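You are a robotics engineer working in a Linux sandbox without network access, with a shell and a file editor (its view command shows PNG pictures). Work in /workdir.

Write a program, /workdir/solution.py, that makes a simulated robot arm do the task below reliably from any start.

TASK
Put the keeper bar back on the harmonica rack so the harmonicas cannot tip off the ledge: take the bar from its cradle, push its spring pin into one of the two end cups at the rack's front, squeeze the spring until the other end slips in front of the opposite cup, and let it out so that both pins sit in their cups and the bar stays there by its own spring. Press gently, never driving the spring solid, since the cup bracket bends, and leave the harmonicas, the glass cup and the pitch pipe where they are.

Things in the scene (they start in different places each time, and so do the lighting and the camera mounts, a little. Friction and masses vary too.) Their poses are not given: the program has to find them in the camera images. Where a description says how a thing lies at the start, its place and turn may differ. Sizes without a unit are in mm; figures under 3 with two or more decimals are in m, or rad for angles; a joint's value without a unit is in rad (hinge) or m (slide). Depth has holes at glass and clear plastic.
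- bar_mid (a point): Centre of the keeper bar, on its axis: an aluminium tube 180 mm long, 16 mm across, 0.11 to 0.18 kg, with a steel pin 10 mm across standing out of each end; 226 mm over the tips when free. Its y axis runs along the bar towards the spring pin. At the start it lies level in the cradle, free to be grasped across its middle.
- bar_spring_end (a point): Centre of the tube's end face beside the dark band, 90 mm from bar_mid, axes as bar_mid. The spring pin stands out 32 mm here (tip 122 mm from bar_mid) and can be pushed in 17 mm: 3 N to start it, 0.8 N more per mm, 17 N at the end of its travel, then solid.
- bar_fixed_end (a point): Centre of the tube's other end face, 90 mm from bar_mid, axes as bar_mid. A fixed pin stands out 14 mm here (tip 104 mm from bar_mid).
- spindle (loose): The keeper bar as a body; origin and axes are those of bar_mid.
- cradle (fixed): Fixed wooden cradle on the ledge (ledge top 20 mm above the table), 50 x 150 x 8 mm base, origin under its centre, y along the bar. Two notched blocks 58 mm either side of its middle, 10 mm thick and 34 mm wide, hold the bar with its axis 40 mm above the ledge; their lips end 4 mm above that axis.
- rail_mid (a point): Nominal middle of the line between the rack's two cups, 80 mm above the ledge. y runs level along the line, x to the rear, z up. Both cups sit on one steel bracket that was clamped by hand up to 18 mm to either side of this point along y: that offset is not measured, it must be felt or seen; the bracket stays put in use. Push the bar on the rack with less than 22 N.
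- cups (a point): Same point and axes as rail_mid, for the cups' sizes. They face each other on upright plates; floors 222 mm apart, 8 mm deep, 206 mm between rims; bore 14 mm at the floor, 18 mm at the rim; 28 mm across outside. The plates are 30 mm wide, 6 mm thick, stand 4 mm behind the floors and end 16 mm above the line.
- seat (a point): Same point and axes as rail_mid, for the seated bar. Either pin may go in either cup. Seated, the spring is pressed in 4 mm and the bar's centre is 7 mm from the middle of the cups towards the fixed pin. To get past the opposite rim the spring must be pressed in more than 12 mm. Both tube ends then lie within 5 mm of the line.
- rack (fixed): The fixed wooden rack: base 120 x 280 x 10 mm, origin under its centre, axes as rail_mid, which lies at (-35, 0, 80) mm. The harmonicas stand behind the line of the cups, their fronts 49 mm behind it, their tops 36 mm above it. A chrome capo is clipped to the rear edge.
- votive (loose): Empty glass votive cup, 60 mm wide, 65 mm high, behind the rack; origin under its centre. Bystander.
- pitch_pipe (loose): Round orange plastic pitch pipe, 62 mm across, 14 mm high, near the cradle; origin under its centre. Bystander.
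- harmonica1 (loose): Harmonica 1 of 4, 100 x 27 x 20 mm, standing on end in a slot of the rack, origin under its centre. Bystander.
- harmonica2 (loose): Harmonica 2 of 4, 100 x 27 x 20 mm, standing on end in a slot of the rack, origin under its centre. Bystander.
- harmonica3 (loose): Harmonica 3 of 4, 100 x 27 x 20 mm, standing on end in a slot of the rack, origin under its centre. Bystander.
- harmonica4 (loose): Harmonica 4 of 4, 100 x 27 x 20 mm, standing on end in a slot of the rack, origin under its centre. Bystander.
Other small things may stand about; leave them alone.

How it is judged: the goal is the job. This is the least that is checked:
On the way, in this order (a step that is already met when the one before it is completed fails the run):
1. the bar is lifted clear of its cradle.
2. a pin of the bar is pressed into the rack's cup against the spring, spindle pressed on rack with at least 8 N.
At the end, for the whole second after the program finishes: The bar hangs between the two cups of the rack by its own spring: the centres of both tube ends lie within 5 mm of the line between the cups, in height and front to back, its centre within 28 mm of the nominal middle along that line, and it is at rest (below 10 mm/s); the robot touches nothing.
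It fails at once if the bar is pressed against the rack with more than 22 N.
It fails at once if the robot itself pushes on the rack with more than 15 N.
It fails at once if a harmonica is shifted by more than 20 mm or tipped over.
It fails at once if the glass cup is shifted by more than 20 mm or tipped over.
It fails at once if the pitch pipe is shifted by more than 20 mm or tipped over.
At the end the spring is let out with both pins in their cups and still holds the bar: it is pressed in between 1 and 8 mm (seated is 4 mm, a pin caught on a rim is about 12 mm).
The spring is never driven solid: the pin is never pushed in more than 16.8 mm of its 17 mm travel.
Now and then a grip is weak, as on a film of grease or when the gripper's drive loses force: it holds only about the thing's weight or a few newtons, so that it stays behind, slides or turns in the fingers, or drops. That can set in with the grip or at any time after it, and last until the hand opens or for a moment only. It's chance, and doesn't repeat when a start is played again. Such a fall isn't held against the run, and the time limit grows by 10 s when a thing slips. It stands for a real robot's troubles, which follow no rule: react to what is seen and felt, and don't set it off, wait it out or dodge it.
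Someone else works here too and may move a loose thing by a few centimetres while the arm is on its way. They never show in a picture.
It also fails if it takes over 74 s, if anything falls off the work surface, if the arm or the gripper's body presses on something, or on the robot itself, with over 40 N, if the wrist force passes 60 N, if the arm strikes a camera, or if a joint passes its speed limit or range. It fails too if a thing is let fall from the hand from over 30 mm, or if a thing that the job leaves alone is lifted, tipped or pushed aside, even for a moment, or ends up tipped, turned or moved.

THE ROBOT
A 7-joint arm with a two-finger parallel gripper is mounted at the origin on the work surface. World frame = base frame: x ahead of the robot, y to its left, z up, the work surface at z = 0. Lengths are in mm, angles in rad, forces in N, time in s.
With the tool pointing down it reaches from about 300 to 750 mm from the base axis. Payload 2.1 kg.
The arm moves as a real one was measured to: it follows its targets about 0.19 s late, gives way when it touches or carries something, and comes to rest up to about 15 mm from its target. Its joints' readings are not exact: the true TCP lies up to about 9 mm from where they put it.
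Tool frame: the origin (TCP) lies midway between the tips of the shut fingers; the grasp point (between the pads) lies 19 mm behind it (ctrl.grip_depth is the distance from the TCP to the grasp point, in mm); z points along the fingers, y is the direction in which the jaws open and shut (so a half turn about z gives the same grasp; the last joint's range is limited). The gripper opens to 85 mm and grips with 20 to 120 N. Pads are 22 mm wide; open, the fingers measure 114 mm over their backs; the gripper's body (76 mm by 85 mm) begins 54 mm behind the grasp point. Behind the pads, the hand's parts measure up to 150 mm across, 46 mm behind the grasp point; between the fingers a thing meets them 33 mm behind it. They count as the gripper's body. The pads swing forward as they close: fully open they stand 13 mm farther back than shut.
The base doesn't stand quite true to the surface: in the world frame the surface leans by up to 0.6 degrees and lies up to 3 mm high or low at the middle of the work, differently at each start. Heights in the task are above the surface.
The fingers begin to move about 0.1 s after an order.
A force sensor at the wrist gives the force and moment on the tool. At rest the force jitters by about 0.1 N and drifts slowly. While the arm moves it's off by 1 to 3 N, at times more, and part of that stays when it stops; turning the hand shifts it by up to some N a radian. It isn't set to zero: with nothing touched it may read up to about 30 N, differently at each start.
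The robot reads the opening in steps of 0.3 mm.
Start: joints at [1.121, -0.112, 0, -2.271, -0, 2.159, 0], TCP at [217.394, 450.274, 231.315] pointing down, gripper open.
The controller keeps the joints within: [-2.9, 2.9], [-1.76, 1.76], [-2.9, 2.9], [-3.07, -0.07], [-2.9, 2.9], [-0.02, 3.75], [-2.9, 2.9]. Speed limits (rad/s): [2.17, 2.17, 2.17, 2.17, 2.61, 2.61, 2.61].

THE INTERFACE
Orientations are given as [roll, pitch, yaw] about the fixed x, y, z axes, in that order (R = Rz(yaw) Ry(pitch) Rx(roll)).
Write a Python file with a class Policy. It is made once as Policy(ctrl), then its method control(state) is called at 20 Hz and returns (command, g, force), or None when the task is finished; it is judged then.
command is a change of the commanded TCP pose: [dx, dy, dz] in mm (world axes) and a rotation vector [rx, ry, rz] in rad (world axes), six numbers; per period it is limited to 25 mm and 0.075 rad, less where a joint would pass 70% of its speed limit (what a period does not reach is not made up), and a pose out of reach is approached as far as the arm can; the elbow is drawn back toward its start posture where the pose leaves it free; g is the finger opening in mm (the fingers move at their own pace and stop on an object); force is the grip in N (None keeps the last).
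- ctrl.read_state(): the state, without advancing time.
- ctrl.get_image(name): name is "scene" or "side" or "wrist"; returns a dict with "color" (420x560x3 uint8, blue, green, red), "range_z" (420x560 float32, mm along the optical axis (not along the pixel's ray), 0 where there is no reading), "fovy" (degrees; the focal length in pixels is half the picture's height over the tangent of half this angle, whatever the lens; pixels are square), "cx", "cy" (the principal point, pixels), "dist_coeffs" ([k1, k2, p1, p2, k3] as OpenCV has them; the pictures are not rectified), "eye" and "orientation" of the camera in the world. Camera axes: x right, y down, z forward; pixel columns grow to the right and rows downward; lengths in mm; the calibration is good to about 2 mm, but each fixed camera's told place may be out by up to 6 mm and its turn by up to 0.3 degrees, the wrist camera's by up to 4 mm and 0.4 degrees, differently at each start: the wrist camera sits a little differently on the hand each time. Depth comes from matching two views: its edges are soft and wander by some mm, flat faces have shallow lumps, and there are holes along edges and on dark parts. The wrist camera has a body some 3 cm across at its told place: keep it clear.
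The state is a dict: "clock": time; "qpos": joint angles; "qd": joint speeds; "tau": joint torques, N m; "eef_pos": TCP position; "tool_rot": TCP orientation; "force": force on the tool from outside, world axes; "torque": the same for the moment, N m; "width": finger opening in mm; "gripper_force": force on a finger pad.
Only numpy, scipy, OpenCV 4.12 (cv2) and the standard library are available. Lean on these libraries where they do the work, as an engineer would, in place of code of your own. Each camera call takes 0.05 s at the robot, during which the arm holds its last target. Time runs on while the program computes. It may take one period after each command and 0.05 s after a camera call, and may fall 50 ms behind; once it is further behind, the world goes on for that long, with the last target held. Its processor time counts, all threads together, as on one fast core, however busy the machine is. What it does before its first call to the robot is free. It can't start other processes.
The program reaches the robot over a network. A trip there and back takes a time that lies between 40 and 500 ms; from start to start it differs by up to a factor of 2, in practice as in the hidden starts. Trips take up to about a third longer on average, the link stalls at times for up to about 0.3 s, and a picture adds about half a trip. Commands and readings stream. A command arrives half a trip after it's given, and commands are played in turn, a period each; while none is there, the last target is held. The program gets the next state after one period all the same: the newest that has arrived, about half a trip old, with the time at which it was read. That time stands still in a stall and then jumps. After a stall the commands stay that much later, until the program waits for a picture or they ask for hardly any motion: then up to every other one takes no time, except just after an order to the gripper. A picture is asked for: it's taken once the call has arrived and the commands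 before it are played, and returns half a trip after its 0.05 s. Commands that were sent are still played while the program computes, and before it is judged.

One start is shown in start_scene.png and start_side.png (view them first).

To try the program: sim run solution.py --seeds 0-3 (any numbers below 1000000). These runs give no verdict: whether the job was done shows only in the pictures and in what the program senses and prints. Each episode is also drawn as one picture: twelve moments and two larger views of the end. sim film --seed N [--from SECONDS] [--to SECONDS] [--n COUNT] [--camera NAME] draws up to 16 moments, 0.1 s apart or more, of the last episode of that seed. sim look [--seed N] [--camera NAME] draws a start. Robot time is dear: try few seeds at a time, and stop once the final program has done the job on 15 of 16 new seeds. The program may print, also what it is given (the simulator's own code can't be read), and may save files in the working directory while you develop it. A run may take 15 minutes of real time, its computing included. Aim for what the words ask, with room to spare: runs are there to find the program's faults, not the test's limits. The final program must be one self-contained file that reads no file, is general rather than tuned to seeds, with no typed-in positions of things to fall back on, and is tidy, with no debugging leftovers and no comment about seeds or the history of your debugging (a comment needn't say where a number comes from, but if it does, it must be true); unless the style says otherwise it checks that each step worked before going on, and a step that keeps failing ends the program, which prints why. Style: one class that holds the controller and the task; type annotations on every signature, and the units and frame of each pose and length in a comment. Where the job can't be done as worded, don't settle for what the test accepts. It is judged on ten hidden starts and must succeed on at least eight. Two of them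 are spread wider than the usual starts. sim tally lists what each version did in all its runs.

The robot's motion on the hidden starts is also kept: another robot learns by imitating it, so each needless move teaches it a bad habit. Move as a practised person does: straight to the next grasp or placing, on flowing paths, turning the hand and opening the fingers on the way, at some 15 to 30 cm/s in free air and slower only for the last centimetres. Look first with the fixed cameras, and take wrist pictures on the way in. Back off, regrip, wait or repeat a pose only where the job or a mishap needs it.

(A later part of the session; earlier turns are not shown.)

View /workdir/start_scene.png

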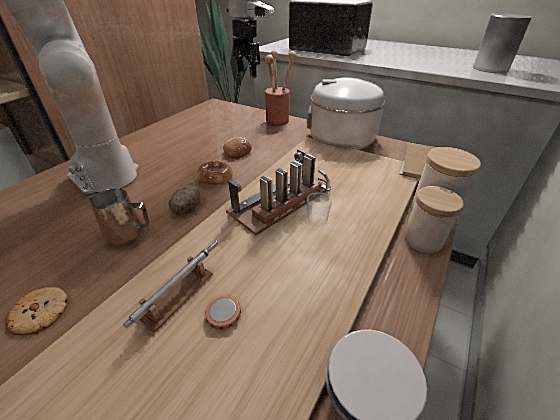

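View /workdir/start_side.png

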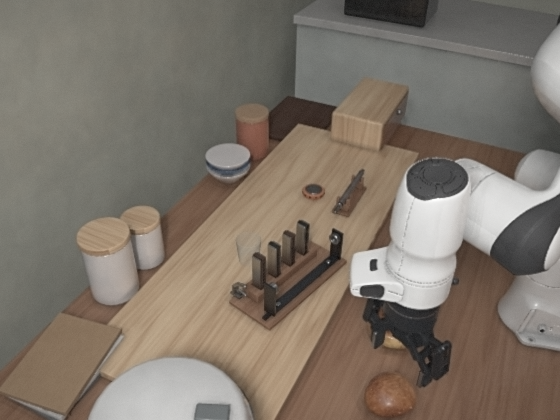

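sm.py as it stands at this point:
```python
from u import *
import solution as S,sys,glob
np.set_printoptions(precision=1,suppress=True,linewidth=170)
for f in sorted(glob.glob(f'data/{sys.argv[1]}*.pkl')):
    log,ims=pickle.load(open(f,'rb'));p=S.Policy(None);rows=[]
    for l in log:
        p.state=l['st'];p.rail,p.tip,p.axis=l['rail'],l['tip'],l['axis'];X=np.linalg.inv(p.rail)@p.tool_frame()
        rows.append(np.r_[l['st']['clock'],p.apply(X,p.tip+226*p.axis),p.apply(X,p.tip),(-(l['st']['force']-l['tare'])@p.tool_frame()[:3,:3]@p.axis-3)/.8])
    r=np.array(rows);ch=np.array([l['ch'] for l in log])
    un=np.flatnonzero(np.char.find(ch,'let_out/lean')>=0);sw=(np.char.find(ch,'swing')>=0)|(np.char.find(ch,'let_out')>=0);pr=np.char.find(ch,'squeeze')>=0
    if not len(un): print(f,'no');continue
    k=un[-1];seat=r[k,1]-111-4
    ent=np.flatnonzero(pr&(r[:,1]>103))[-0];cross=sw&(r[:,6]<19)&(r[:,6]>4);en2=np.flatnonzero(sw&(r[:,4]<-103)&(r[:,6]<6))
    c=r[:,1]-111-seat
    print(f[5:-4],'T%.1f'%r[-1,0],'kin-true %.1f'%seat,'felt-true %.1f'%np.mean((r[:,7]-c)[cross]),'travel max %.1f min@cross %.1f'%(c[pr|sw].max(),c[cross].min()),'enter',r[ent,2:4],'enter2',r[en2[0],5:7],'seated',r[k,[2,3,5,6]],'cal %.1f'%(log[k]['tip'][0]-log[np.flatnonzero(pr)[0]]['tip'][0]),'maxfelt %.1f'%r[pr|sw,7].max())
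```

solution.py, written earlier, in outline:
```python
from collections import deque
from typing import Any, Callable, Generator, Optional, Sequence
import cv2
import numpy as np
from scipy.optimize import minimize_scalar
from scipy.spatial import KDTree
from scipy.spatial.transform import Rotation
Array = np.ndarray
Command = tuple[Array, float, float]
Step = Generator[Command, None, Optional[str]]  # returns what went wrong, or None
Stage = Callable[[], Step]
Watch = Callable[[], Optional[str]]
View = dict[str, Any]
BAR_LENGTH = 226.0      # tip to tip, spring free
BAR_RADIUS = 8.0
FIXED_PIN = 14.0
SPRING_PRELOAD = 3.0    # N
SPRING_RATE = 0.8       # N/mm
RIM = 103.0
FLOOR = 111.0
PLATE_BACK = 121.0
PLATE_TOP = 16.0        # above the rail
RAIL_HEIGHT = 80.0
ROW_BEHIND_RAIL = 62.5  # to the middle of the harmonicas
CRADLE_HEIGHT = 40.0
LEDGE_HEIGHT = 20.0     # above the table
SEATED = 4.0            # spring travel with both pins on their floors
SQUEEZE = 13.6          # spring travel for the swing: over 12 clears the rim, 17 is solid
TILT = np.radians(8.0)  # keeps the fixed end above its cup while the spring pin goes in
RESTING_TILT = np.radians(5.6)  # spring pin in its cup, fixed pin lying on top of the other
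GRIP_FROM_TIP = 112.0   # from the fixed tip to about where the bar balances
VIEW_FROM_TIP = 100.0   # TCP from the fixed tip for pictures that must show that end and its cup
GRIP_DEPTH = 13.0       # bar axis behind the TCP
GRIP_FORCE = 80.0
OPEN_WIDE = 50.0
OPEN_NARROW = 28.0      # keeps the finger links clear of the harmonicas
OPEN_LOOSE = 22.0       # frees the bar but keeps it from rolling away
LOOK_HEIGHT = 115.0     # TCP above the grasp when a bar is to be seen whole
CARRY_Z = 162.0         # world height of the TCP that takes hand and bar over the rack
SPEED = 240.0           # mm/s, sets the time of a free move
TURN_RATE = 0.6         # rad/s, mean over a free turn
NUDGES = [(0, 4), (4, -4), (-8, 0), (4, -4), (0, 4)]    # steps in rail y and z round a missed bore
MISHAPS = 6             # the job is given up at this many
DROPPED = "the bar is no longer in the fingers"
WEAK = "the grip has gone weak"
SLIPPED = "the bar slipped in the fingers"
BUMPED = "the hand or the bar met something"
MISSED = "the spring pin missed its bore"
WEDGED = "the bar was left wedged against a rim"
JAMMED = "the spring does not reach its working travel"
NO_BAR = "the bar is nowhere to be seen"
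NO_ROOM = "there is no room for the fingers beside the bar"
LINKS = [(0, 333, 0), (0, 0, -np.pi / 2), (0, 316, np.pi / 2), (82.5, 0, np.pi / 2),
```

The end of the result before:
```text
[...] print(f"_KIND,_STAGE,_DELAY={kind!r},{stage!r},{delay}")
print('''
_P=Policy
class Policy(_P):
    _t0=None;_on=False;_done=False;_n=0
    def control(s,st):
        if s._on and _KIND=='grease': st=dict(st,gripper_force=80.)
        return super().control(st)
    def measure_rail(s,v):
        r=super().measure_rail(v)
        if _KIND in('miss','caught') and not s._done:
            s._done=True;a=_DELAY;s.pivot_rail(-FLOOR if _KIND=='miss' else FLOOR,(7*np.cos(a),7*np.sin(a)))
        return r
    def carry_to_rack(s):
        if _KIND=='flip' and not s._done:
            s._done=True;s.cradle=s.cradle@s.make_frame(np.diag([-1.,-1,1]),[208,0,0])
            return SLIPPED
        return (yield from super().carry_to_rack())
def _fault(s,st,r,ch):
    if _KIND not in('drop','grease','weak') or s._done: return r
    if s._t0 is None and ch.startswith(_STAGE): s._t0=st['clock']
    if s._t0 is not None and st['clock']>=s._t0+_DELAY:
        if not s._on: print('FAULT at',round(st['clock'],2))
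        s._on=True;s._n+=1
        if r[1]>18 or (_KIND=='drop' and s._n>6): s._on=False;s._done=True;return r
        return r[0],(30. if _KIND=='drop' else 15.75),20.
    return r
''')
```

```bash
cd /workdir && . ./fn.sh; f h1 caught x 0.0 104; f h2 grease let_out 0.1 105; f h3 grease carry 1.0 106; f h4 drop carry 1.9 107; f h5 weak swing 0.8 108; tail -n 30 out_h?.txt
```

```text
==> out_h1.txt <==
seed 104: ran (26.12 s)
  peaks (forces smoothed over 0.04 s; joint_speed as a share of its limit): {'wrist_N': 14.57, 'joint_speed': 0.36}
    grip [-111.4    1.6  -11.2] [-0.04  0.03]
    grip [-111.     1.6  -11.4] [-0.07  0.16]
    seat [-103.7    8.1    0. ]
    16.5 s: the bar was left wedged against a rim; recovering.
    grip [-107.9    1.9  -11. ] [-0.29 -0.65]
    seat [-111.6    0.5    1.2]
    The bar is seated in both cups.
    log h1_92329
seed 104 drawn, picture: /workdir/pics/film_63_104.png

==> out_h2.txt <==
seed 105: ran (19.31 s)
  peaks (forces smoothed over 0.04 s; joint_speed as a share of its limit): {'wrist_N': 14.45, 'joint_speed': 0.49}
    grip [-112.1   -2.6  -11.6] [-0.41  0.15]
    grip [-112.2   -2.5  -11.8] [-0.4   0.17]
    FAULT at 14.83
    seat [-111.     2.6    1. ]
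    The bar is seated in both cups.
    log h2_68205
seed 105 drawn, picture: /workdir/pics/film_64_105.png

==> out_h3.txt <==
seed 106: ran (25.12 s)
  peaks (forces smoothed over 0.04 s; joint_speed as a share of its limit): {'wrist_N': 13.49, 'joint_speed': 0.4}
    grip [-109.8    0.2  -11.5] [-0.26  0.14]
    FAULT at 6.76
    grip [-109.4    0.2  -12.1] [-0.25  0.37]
    11.3 s: the bar slipped in the fingers; recovering.
    grip [-123.    -0.3   -4.7] [ 0.03 -1.35]
    grip [-133.9    0.3  -11.6] [-0.31  0.  ]
    seat [-110.6    1.9   -0.2]
    The bar is seated in both cups.
    log h3_52739
seed 106 drawn, picture: /workdir/pics/film_65_106.png

==> out_h4.txt <==
seed 107: ran (11.73 s)
  peaks (forces smoothed over 0.04 s; joint_speed as a share of its limit): {'wrist_N': 2.6, 'joint_speed': 0.51}
    grip [-110.8   -0.2  -12.3] [-0.29  0.29]
    FAULT at 8.61
    9.0 s: the grip has gone weak; recovering.
    Stopped: there is no room for the fingers beside the bar.
    log h4_84583
seed 107 drawn, picture: /workdir/pics/film_66_107.png

==> out_h5.txt <==
seed 108: ran (25.35 s)
  peaks (forces smoothed over 0.04 s; joint_speed as a share of its limit): {'wrist_N': 13.96, 'joint_speed': 0.4}
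    grip [-111.4    0.5  -11.5] [0.08 0.09]
    grip [-111.2    0.6  -11.6] [0.13 0.15]
    FAULT at 12.63
    13.0 s: the bar slipped in the fingers; recovering.
    grip [-120.    -0.4  -19.1] [0.55 4.52]
    grip [-144.2    0.4  -12. ] [0.16 0.07]
    seat [-110.1    1.1   -0.2]
    The bar is seated in both cups.
    log h5_71624
seed 108 drawn, picture: /workdir/pics/film_67_108.png
```

View /workdir/pics/film_66_107.png

```bash
cd /workdir && python3 sm.py h; python3 - <<'E'
import pickle,numpy as np
np.set_printoptions(precision=1,suppress=True,linewidth=170)
log,ims=pickle.load(open('data/h4_84583.pkl','rb'))
for l in log:
    s=l['st']
    if 8.4<s['clock']<10: print('%.2f'%s['clock'],np.array(s['eef_pos']),'%.1f %.1f'%(s['width'],s['gripper_force']),np.array(s['force']),l['ch'])
E
```

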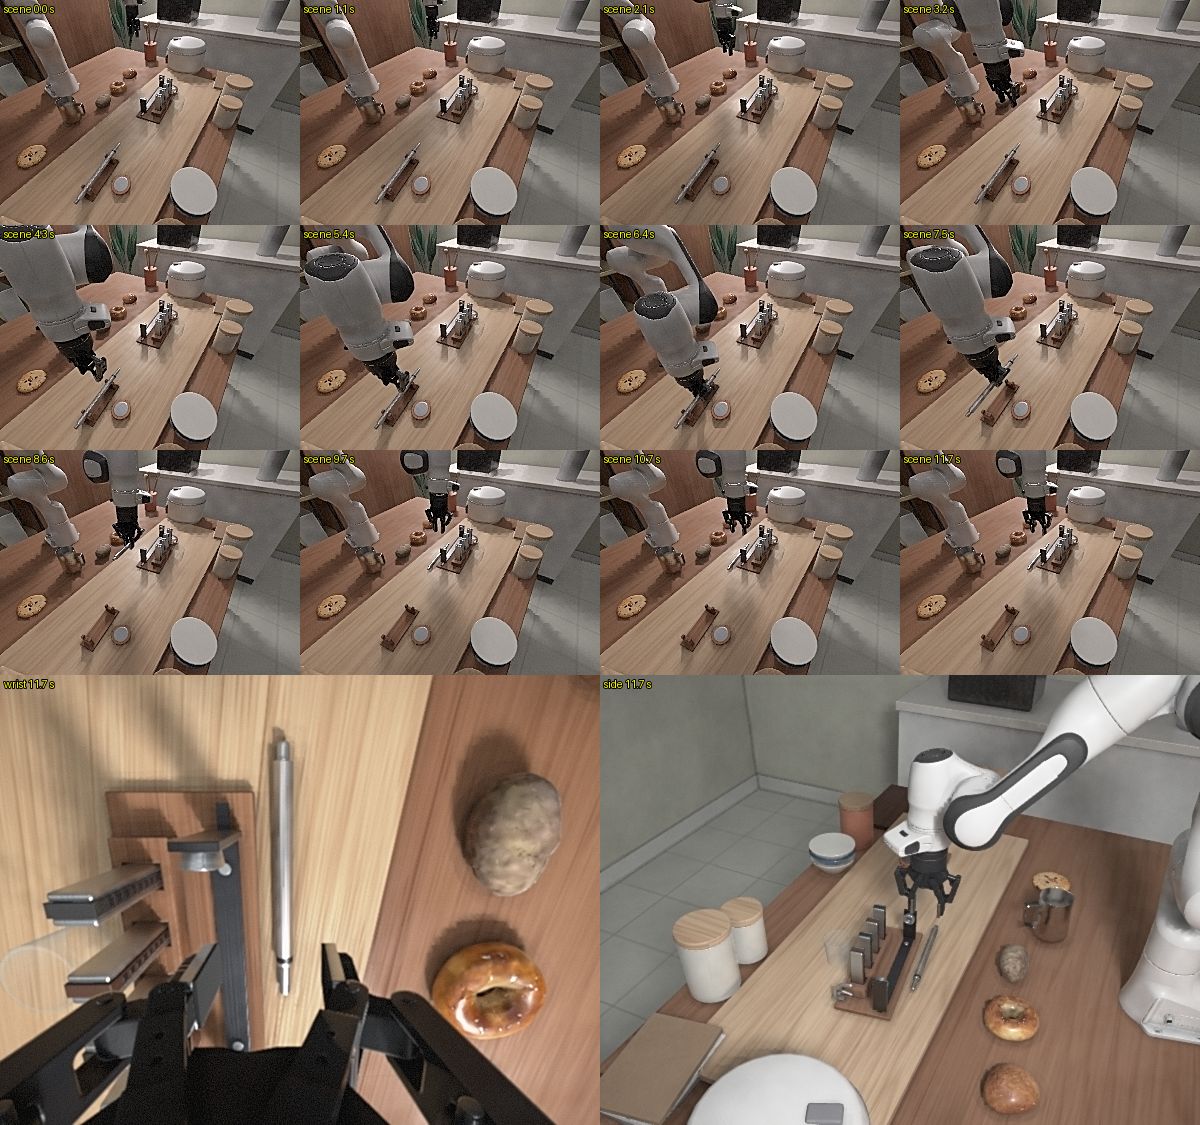

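```text
h1_92329 T24.6 kin-true 0.6 felt-true 0.4 travel max 14.2 min@cross 13.7 enter [-0.6  0.5] enter2 [-0.4  0.5] seated [0.1 0.2 0.  0.7] cal 3.1 maxfelt 14.8
8.41 [553.2 -82.4 161.9] 13.4 78.0 [-0.   0.5  0.4] carry_to_rack/carry_to_rack/go_over/glide
8.46 [548.2 -66.  161.7] 13.4 78.0 [0.9 0.7 1.5] carry_to_rack/carry_to_rack/go_over/glide
8.51 [543.3 -49.6 161.5] 13.4 78.0 [0.4 1.7 0.2] carry_to_rack/carry_to_rack/go_over/glide
8.55 [539.2 -35.9 161.4] 13.4 78.0 [0.6 1.8 0.6] carry_to_rack/carry_to_rack/go_over/glide
8.61 [533.5 -17.1 161.2] 13.4 78.0 [0.1 2.5 0.6] carry_to_rack/carry_to_rack/go_over/glide
8.64 [530.3  -6.6 161.1] 13.4 78.0 [0.6 2.8 0.3] carry_to_rack/carry_to_rack/go_over/glide
8.71 [524.1  13.6 161. ] 13.4 78.0 [0.  2.  2.3] carry_to_rack/carry_to_rack/go_over/glide
8.76 [519.7  28.  160.9] 13.4 78.0 [-0.4  2.5  1.2] carry_to_rack/carry_to_rack/go_over/glide
8.80 [516.3  39.4 160.8] 14.9 22.3 [0.7 3.2 0.6] carry_to_rack/carry_to_rack/go_over/glide
8.86 [512.1  54.4 161. ] 23.1 0.0 [0.3 2.4 2.5] carry_to_rack/carry_to_rack/go_over/glide
8.91 [509.   66.4 161.3] 29.3 0.0 [-0.1  3.   2.1] carry_to_rack/carry_to_rack/go_over/glide
8.95 [506.7  75.8 161.7] 29.9 0.0 [-0.4  2.5  1.9] carry_to_rack/carry_to_rack/go_over/glide
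9.00 [504.2  85.8 162. ] 29.9 0.0 [-1.1  4.2  2.7] recover/settle
9.06 [502.   94.4 162.2] 29.9 0.0 [-0.3  3.6  2.5] recover/settle
9.10 [500.7  98.4 162.2] 28.6 0.0 [-0.1  3.2  2. ] recover/settle
9.16 [499.6 101.7 162.2] 20.4 0.0 [-0.6  3.   1.3] recover/settle
9.21 [499.2 102.9 162.2] 12.8 0.0 [-0.4  3.   1.8] recover/put_back/go_over/glide
9.26 [499.1 103.4 162.2] 5.5 0.0 [0.  1.7 1.8] recover/put_back/recover/release
9.29 [499.1 103.6 162.2] 1.0 0.0 [-0.2  1.8  1.7] recover/put_back/recover/release
9.36 [498.9 104.3 162.2] 0.0 0.0 [-0.3  2.2  2. ] recover/put_back/recover/release
9.40 [498.8 104.8 162.2] 0.0 0.0 [-0.3  2.2  1.9] recover/put_back/recover/release
9.46 [498.5 105.4 162.1] 2.4 0.0 [0.1 2.1 2.3] recover/put_back/recover/release
9.50 [498.2 105.7 161.8] 8.4 0.0 [0.3 2.4 2. ] recover/put_back/recover/release
9.54 [497.7 105.7 161.4] 14.7 0.0 [-0.1  2.   1.9] recover/put_back/recover/release
9.61 [496.9 105.7 160.7] 24.6 0.0 [0.2 1.5 1.8] recover/put_back/recover/release
9.66 [496.5 105.7 160.2] 27.8 0.0 [-0.1  2.1  2. ] reach_bar/seek_bar/go_over/glide
9.70 [496.3 105.6 159.7] 28.0 0.0 [0.1 1.9 2. ] reach_bar/seek_bar/go_over/glide
9.76 [496.1 105.5 159.1] 28.0 0.0 [0.1 2.  1.6] reach_bar/seek_bar/go_over/glide
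9.81 [496.  105.3 158.7] 28.0 0.0 [-0.2  1.8  1.6] reach_bar/seek_bar/go_over/glide
9.85 [496.  105.1 158.5] 29.3 0.0 [-0.3  2.2  1.6] reach_bar/seek_bar/go_over/glide
9.91 [496.1 104.4 158.4] 37.5 0.0 [-0.4  2.4  2. ] reach_bar/seek_bar/go_over/glide
9.96 [496.2 103.5 158.3] 45.1 0.0 [-0.6  2.8  1.6] reach_bar/seek_bar/go_over/glide
Traceback (most recent call last):
  File "/workdir/sm.py", line 15, in <module>
    print(f[5:-4],'T%.1f'%r[-1,0],'kin-true %.1f'%seat,'felt-true %.1f'%np.mean((r[:,7]-c)[cross]),'travel max %.1f min@cross %.1f'%(c[pr|sw].max(),c[cross].min()),'enter',r[ent,2:4],'enter2',r[en2[0],5:7],'seated',r[k,[2,3,5,6]],'cal %.1f'%(log[k]['tip'][0]-log[np.flatnonzero(pr)[0]]['tip'][0]),'maxfelt %.1f'%r[pr|sw,7].max())
                                                                                                                                                                                                  ~~~^^^
IndexError: index 0 is out of bounds for axis 0 with size 0
```

```bash
cd /workdir && cat > t10.py <<'E'
import pickle,numpy as np,cv2,sys
import solution as S
from solution import *
np.set_printoptions(precision=1,suppress=True,linewidth=170)
log,ims=pickle.load(open('data/%s.pkl'%sys.argv[1],'rb'))
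n,t,im,d=ims[int(sys.argv[2]) if len(sys.argv)>2 else -1]
class C:
    def get_image(s,n): return im
p=S.Policy(C());p.state=[l for l in log if l['st']['clock']<=t][-1]['st'];p.rail,p.rack,p.mount=d['rail'],d['rack'],d['mount']
view=p.look('wrist');p.bar,w=p.find_bar(view);print(w,(np.linalg.inv(p.rail)@p.bar)[:3])
solid = cv2.morphologyEx(view["depth"], cv2.MORPH_GRADIENT, np.ones((3, 3), np.uint8)) < 6
x, y, z = p.apply(np.linalg.inv(p.bar), view["points"][solid & p.beyond_hand(view)]).T
img=np.zeros((480,760),np.uint8)
ok=(abs(y)<118)&(x>-60)&(x<315);o=np.argsort(z[ok])
img[(y[ok][o]*2+240).astype(int),(x[ok][o]*2+120).astype(int)]=np.clip(z[ok][o]*2+60,1,255)
cv2.imwrite('m3.png',cv2.applyColorMap(cv2.dilate(img,np.ones((2,2))),cv2.COLORMAP_JET))
beside = (abs(y) > BAR_RADIUS + 4) & (abs(y) < 90) & (x > 0) & (x < BAR_LENGTH)
x, y, z = x[beside], abs(y[beside]), z[beside]
for offset in (0, -12, 12, -25, 25, -40, 40, -55, -70):
    for opening in (OPEN_WIDE, OPEN_NARROW):
        along = abs(x - GRIP_FROM_TIP - offset)
        under_pads = np.sort(z[(along < 14) & (y < opening / 2 + 13)])
        under_links = z[(along < 22) & (y < opening / 2 + 35)]
        depth = min(GRIP_DEPTH, 0.5 - under_pads[-12]) if len(under_pads) >= 12 else 0.0
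        under_body = z[(along < 45) & (y < 80)]
        print(offset,opening,'%.1f'%depth,np.sum(under_links > 38 - depth),np.sum(under_body > 58 - depth))
print(p.choose_grip(view),p.tip,p.opening)
E
python3 t10.py h4_84583
```

View /workdir/m3.png

```text
True [[   1.     0.     0.  -194.1]
 [  -0.     1.    -0.    48.3]
 [  -0.     0.     1.   -69.6]]
0 50.0 -10.2 0 1036
0 28.0 -3.0 0 1036
-12 50.0 -10.4 394 1036
-12 28.0 -2.9 264 1036
12 50.0 -11.3 0 341
12 28.0 -3.1 0 341
-25 50.0 -80.7 0 0
-25 28.0 -2.7 676 1036
25 50.0 -11.7 0 0
25 28.0 -2.9 0 0
-40 50.0 -88.9 0 0
-40 28.0 -2.6 676 1036
40 50.0 -11.4 0 0
40 28.0 -2.8 0 0
-55 50.0 -88.7 0 0
-55 28.0 -2.3 447 1036
-70 50.0 -3.6 0 1036
-70 28.0 -2.2 0 1036
False [0. 0. 0.] 50.0
```

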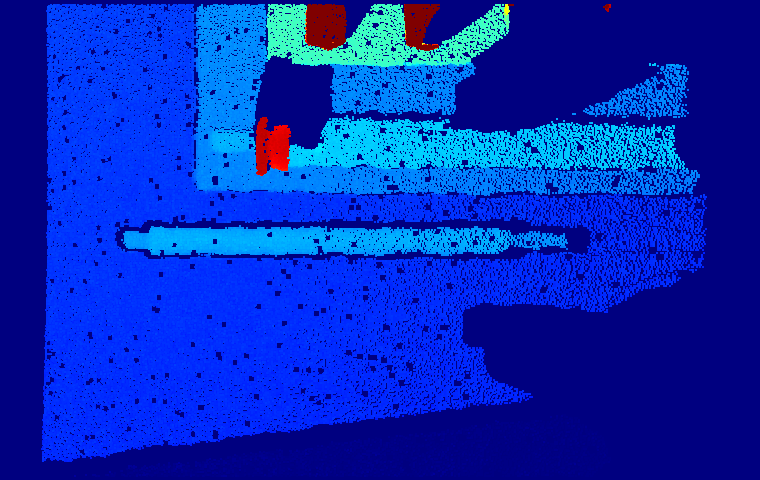

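```bash
cd /workdir && cat > t11.py <<'E'
exec(open('t10.py').read().split("view=p.look")[0])
view=p.look('wrist');x,y,z=cv2.split(p.in_tool(view));w=p.state['width'];print(w)
for z0 in range(-60,4,4):
    o=[]
    for sg in (1,-1):
        m=(z>z0)&(z<z0+4)&(abs(x)<25)&(sg*y>0)&(sg*y<90)
        o.append(np.percentile(sg*y[m]-w/2,[2,98]) if m.sum()>5 else None)
    print(z0,o)
E
python3 t11.py h4_84583; python3 t11.py g_96356 -1
```

```text
50.042
-60 [array([-3.4, 32.8]), array([ 1. , 33.3])]
-56 [array([-1.5, 32.6]), array([ 0.9, 31.1])]
-52 [array([-0.8, 38.2]), array([ 2.8, 34. ])]
-48 [array([ 0.1, 45.5]), array([-0.7, 34.4])]
-44 [array([ 0.2, 46.4]), array([ 0.2, 49.2])]
-40 [array([-1. , 31.9]), array([-3.2, 31.5])]
-36 [array([-1.1, 26.6]), array([-2.4, 49.5])]
-32 [array([-1.1, 12.3]), array([ 0.5, 48.8])]
-28 [array([-1. , 33.7]), array([ 0.3, 52.5])]
-24 [array([-0.9, 13.8]), array([ 0.3, 21.6])]
-20 [array([-0.7, 15.9]), array([ 0.2, 14.8])]
-16 [array([-0.7, 16.6]), array([ 0.3, 43.4])]
-12 [array([-0.7, 19.4]), array([ 0.5, 25.9])]
-8 [array([-0.7, 15.4]), array([ 0.6, 20.6])]
-4 [array([-0.3, 57.1]), array([ 0.7, 33.7])]
0 [array([ 0.5, 61.9]), array([ 1., 21.])]
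28.034000000000002
-60 [array([ 0.8, 37.5]), array([ 0.9, 34.5])]
-56 [array([ 1.5, 36.7]), array([ 1.3, 31.4])]
-52 [array([ 1.8, 40.9]), array([ 0.6, 33.2])]
-48 [array([ 2. , 41.6]), array([-0.4, 32.8])]
-44 [array([ 1.8, 41.6]), array([ 0.2, 42.7])]
-40 [array([ 0.6, 39.3]), array([-0.2, 44.5])]
-36 [array([ 0.6, 32.7]), array([-0.3, 42.9])]
-32 [array([ 0.8, 36.8]), array([-0.7, 44.6])]
-28 [array([ 0.9, 29.5]), array([-0.7, 17.7])]
-24 [array([ 1. , 17.6]), array([-0.8, 28.1])]
-20 [array([ 0.6, 35.4]), array([-0.9, 42.3])]
-16 [array([ 0.5, 37.7]), array([ 0.5, 35.5])]
-12 [array([ 0.4, 27.1]), array([-0. , 21.8])]
-8 [array([ 0.4, 42.6]), array([-0.1, 17.7])]
-4 [array([ 1., 33.]), array([-0.5, 29.3])]
0 [array([ 1.5, 39.4]), array([-0.1, 18.1])]
```

```bash
cd /workdir && cat > t11.py <<'E'
exec(open('t10.py').read().split("view=p.look")[0])
view=p.look('wrist');w=p.state['width'];img=cv2.resize(cv2.convertScaleAbs(im['color'],alpha=1.8,beta=10),None,fx=3,fy=3,interpolation=cv2.INTER_CUBIC)
f=view['focal'];K=np.array([[f,0,im['cx']],[0,f,im['cy']],[0,0,1]])
for sg in(1,-1):
  for t in (0,8,14.5):
    for z in (-3,-13,-23,-33):
        P=p.apply(np.linalg.inv(p.mount),np.array([[-11.,sg*(w/2+t)-.3,z]]))
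        u=cv2.projectPoints(P,np.zeros(3),np.zeros(3),K,np.array(im['dist_coeffs']))[0].ravel()
        cv2.circle(img,tuple((u*3+1).astype(int)),2,(0,255,0) if t==8 else (0,0,255),-1)
cv2.imwrite('m3.png',img[660:1200,400:1300])
E
python3 t11.py h4_84583
```

View /workdir/m3.png

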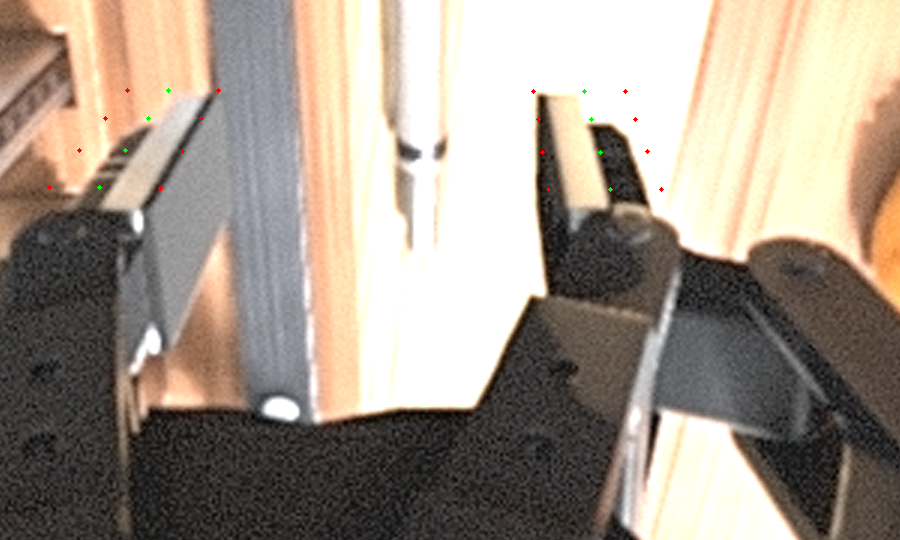

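```bash
cd /workdir && python3 - <<'E'
s=open('solution.py').read()
def rep(a,b):
    global s
    assert s.count(a)==1,(a,s.count(a))
    s=s.replace(a,b)
rep('''            for opening in (OPEN_WIDE, OPEN_NARROW):
                along = abs(x - GRIP_FROM_TIP - offset)
                under_pads = np.sort(z[(along < 14) & (y < opening / 2 + 13)])
                under_links = z[(along < 22) & (y < opening / 2 + 35)]
                depth = min(GRIP_DEPTH, 0.5 - under_pads[-12]) if len(under_pads) >= 12 else 0.0
                under_body = z[(along < 45) & (y < 80)]
                if depth > 5 and np.sum(under_links > 38 - depth) + np.sum(under_body > 58 - depth) < 12:
''','''            along = abs(x - GRIP_FROM_TIP - offset)
            for opening in (OPEN_WIDE, OPEN_NARROW, OPEN_LOOSE):
                under_tips = np.sort(z[(along < 14) & (y < opening / 2 + 10)])
                depth = min(GRIP_DEPTH, 0.5 - under_tips[-12]) if len(under_tips) >= 12 else 0.0
                # Finger backs, links and body: half length, half width and height above the TCP (mm).
                parts = [(14, opening / 2 + 16, 13), (22, opening / 2 + 35, 38), (45, 80, 58)]
                hits = sum(np.sum((along < length) & (y < width) & (z > rise - depth)) for length, width, rise in parts)
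                if depth > 5 and hits < 12:
''')
open('solution.py','w').write(s)
E
python3 t10.py h4_84583 | tail -1; for t in g_96356 g_89066 g_92191 g_59133 h1_92329 h2_68205; do python3 t10.py $t 3 | tail -1; done; . ./fn.sh; f h4 drop carry 1.9 107; cat out_h4.txt;  f h6 drop carry 1.6 109; cat out_h6.txt
```

```text
True [-137.     0.    -6.9] 22.0
True [-112.    0.  -13.] 50.0
True [-112.    0.  -13.] 50.0
True [-112.    0.  -13.] 50.0
True [-112.    0.  -13.] 50.0
True [-112.    0.  -13.] 50.0
True [-112.    0.  -13.] 50.0
seed 107: ran (23.59 s)
  peaks (forces smoothed over 0.04 s; joint_speed as a share of its limit): {'wrist_N': 14.21, 'joint_speed': 0.51}
    grip [-110.8   -0.2  -12.3] [-0.29  0.29]
    FAULT at 8.61
    9.0 s: the grip has gone weak; recovering.
    grip [-137.    -0.1   -4.7] [-0.31  0.19]
    grip [-137.     0.    -4.5] [-0.32  0.13]
    seat [-110.7    1.     0.3]
    The bar is seated in both cups.
    log h4_84583
seed 107 drawn, picture: /workdir/pics/film_68_107.png
seed 109: ran (28.37 s)
  peaks (forces smoothed over 0.04 s; joint_speed as a share of its limit): {'wrist_N': 13.73, 'joint_speed': 0.39}
    grip [-110.2   -3.1  -11.3] [-0.16  0.17]
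    FAULT at 7.22
    7.8 s: the grip has gone weak; recovering.
    grip [-110.6   -3.    -5.4] [-0.27  0.  ]
    grip [-110.5   -3.3   -5.3] [-0.08  0.01]
    seat [-110.5    0.7    0.8]
    The bar is seated in both cups.
    log h6_76906
seed 109 drawn, picture: /workdir/pics/film_69_109.png
```

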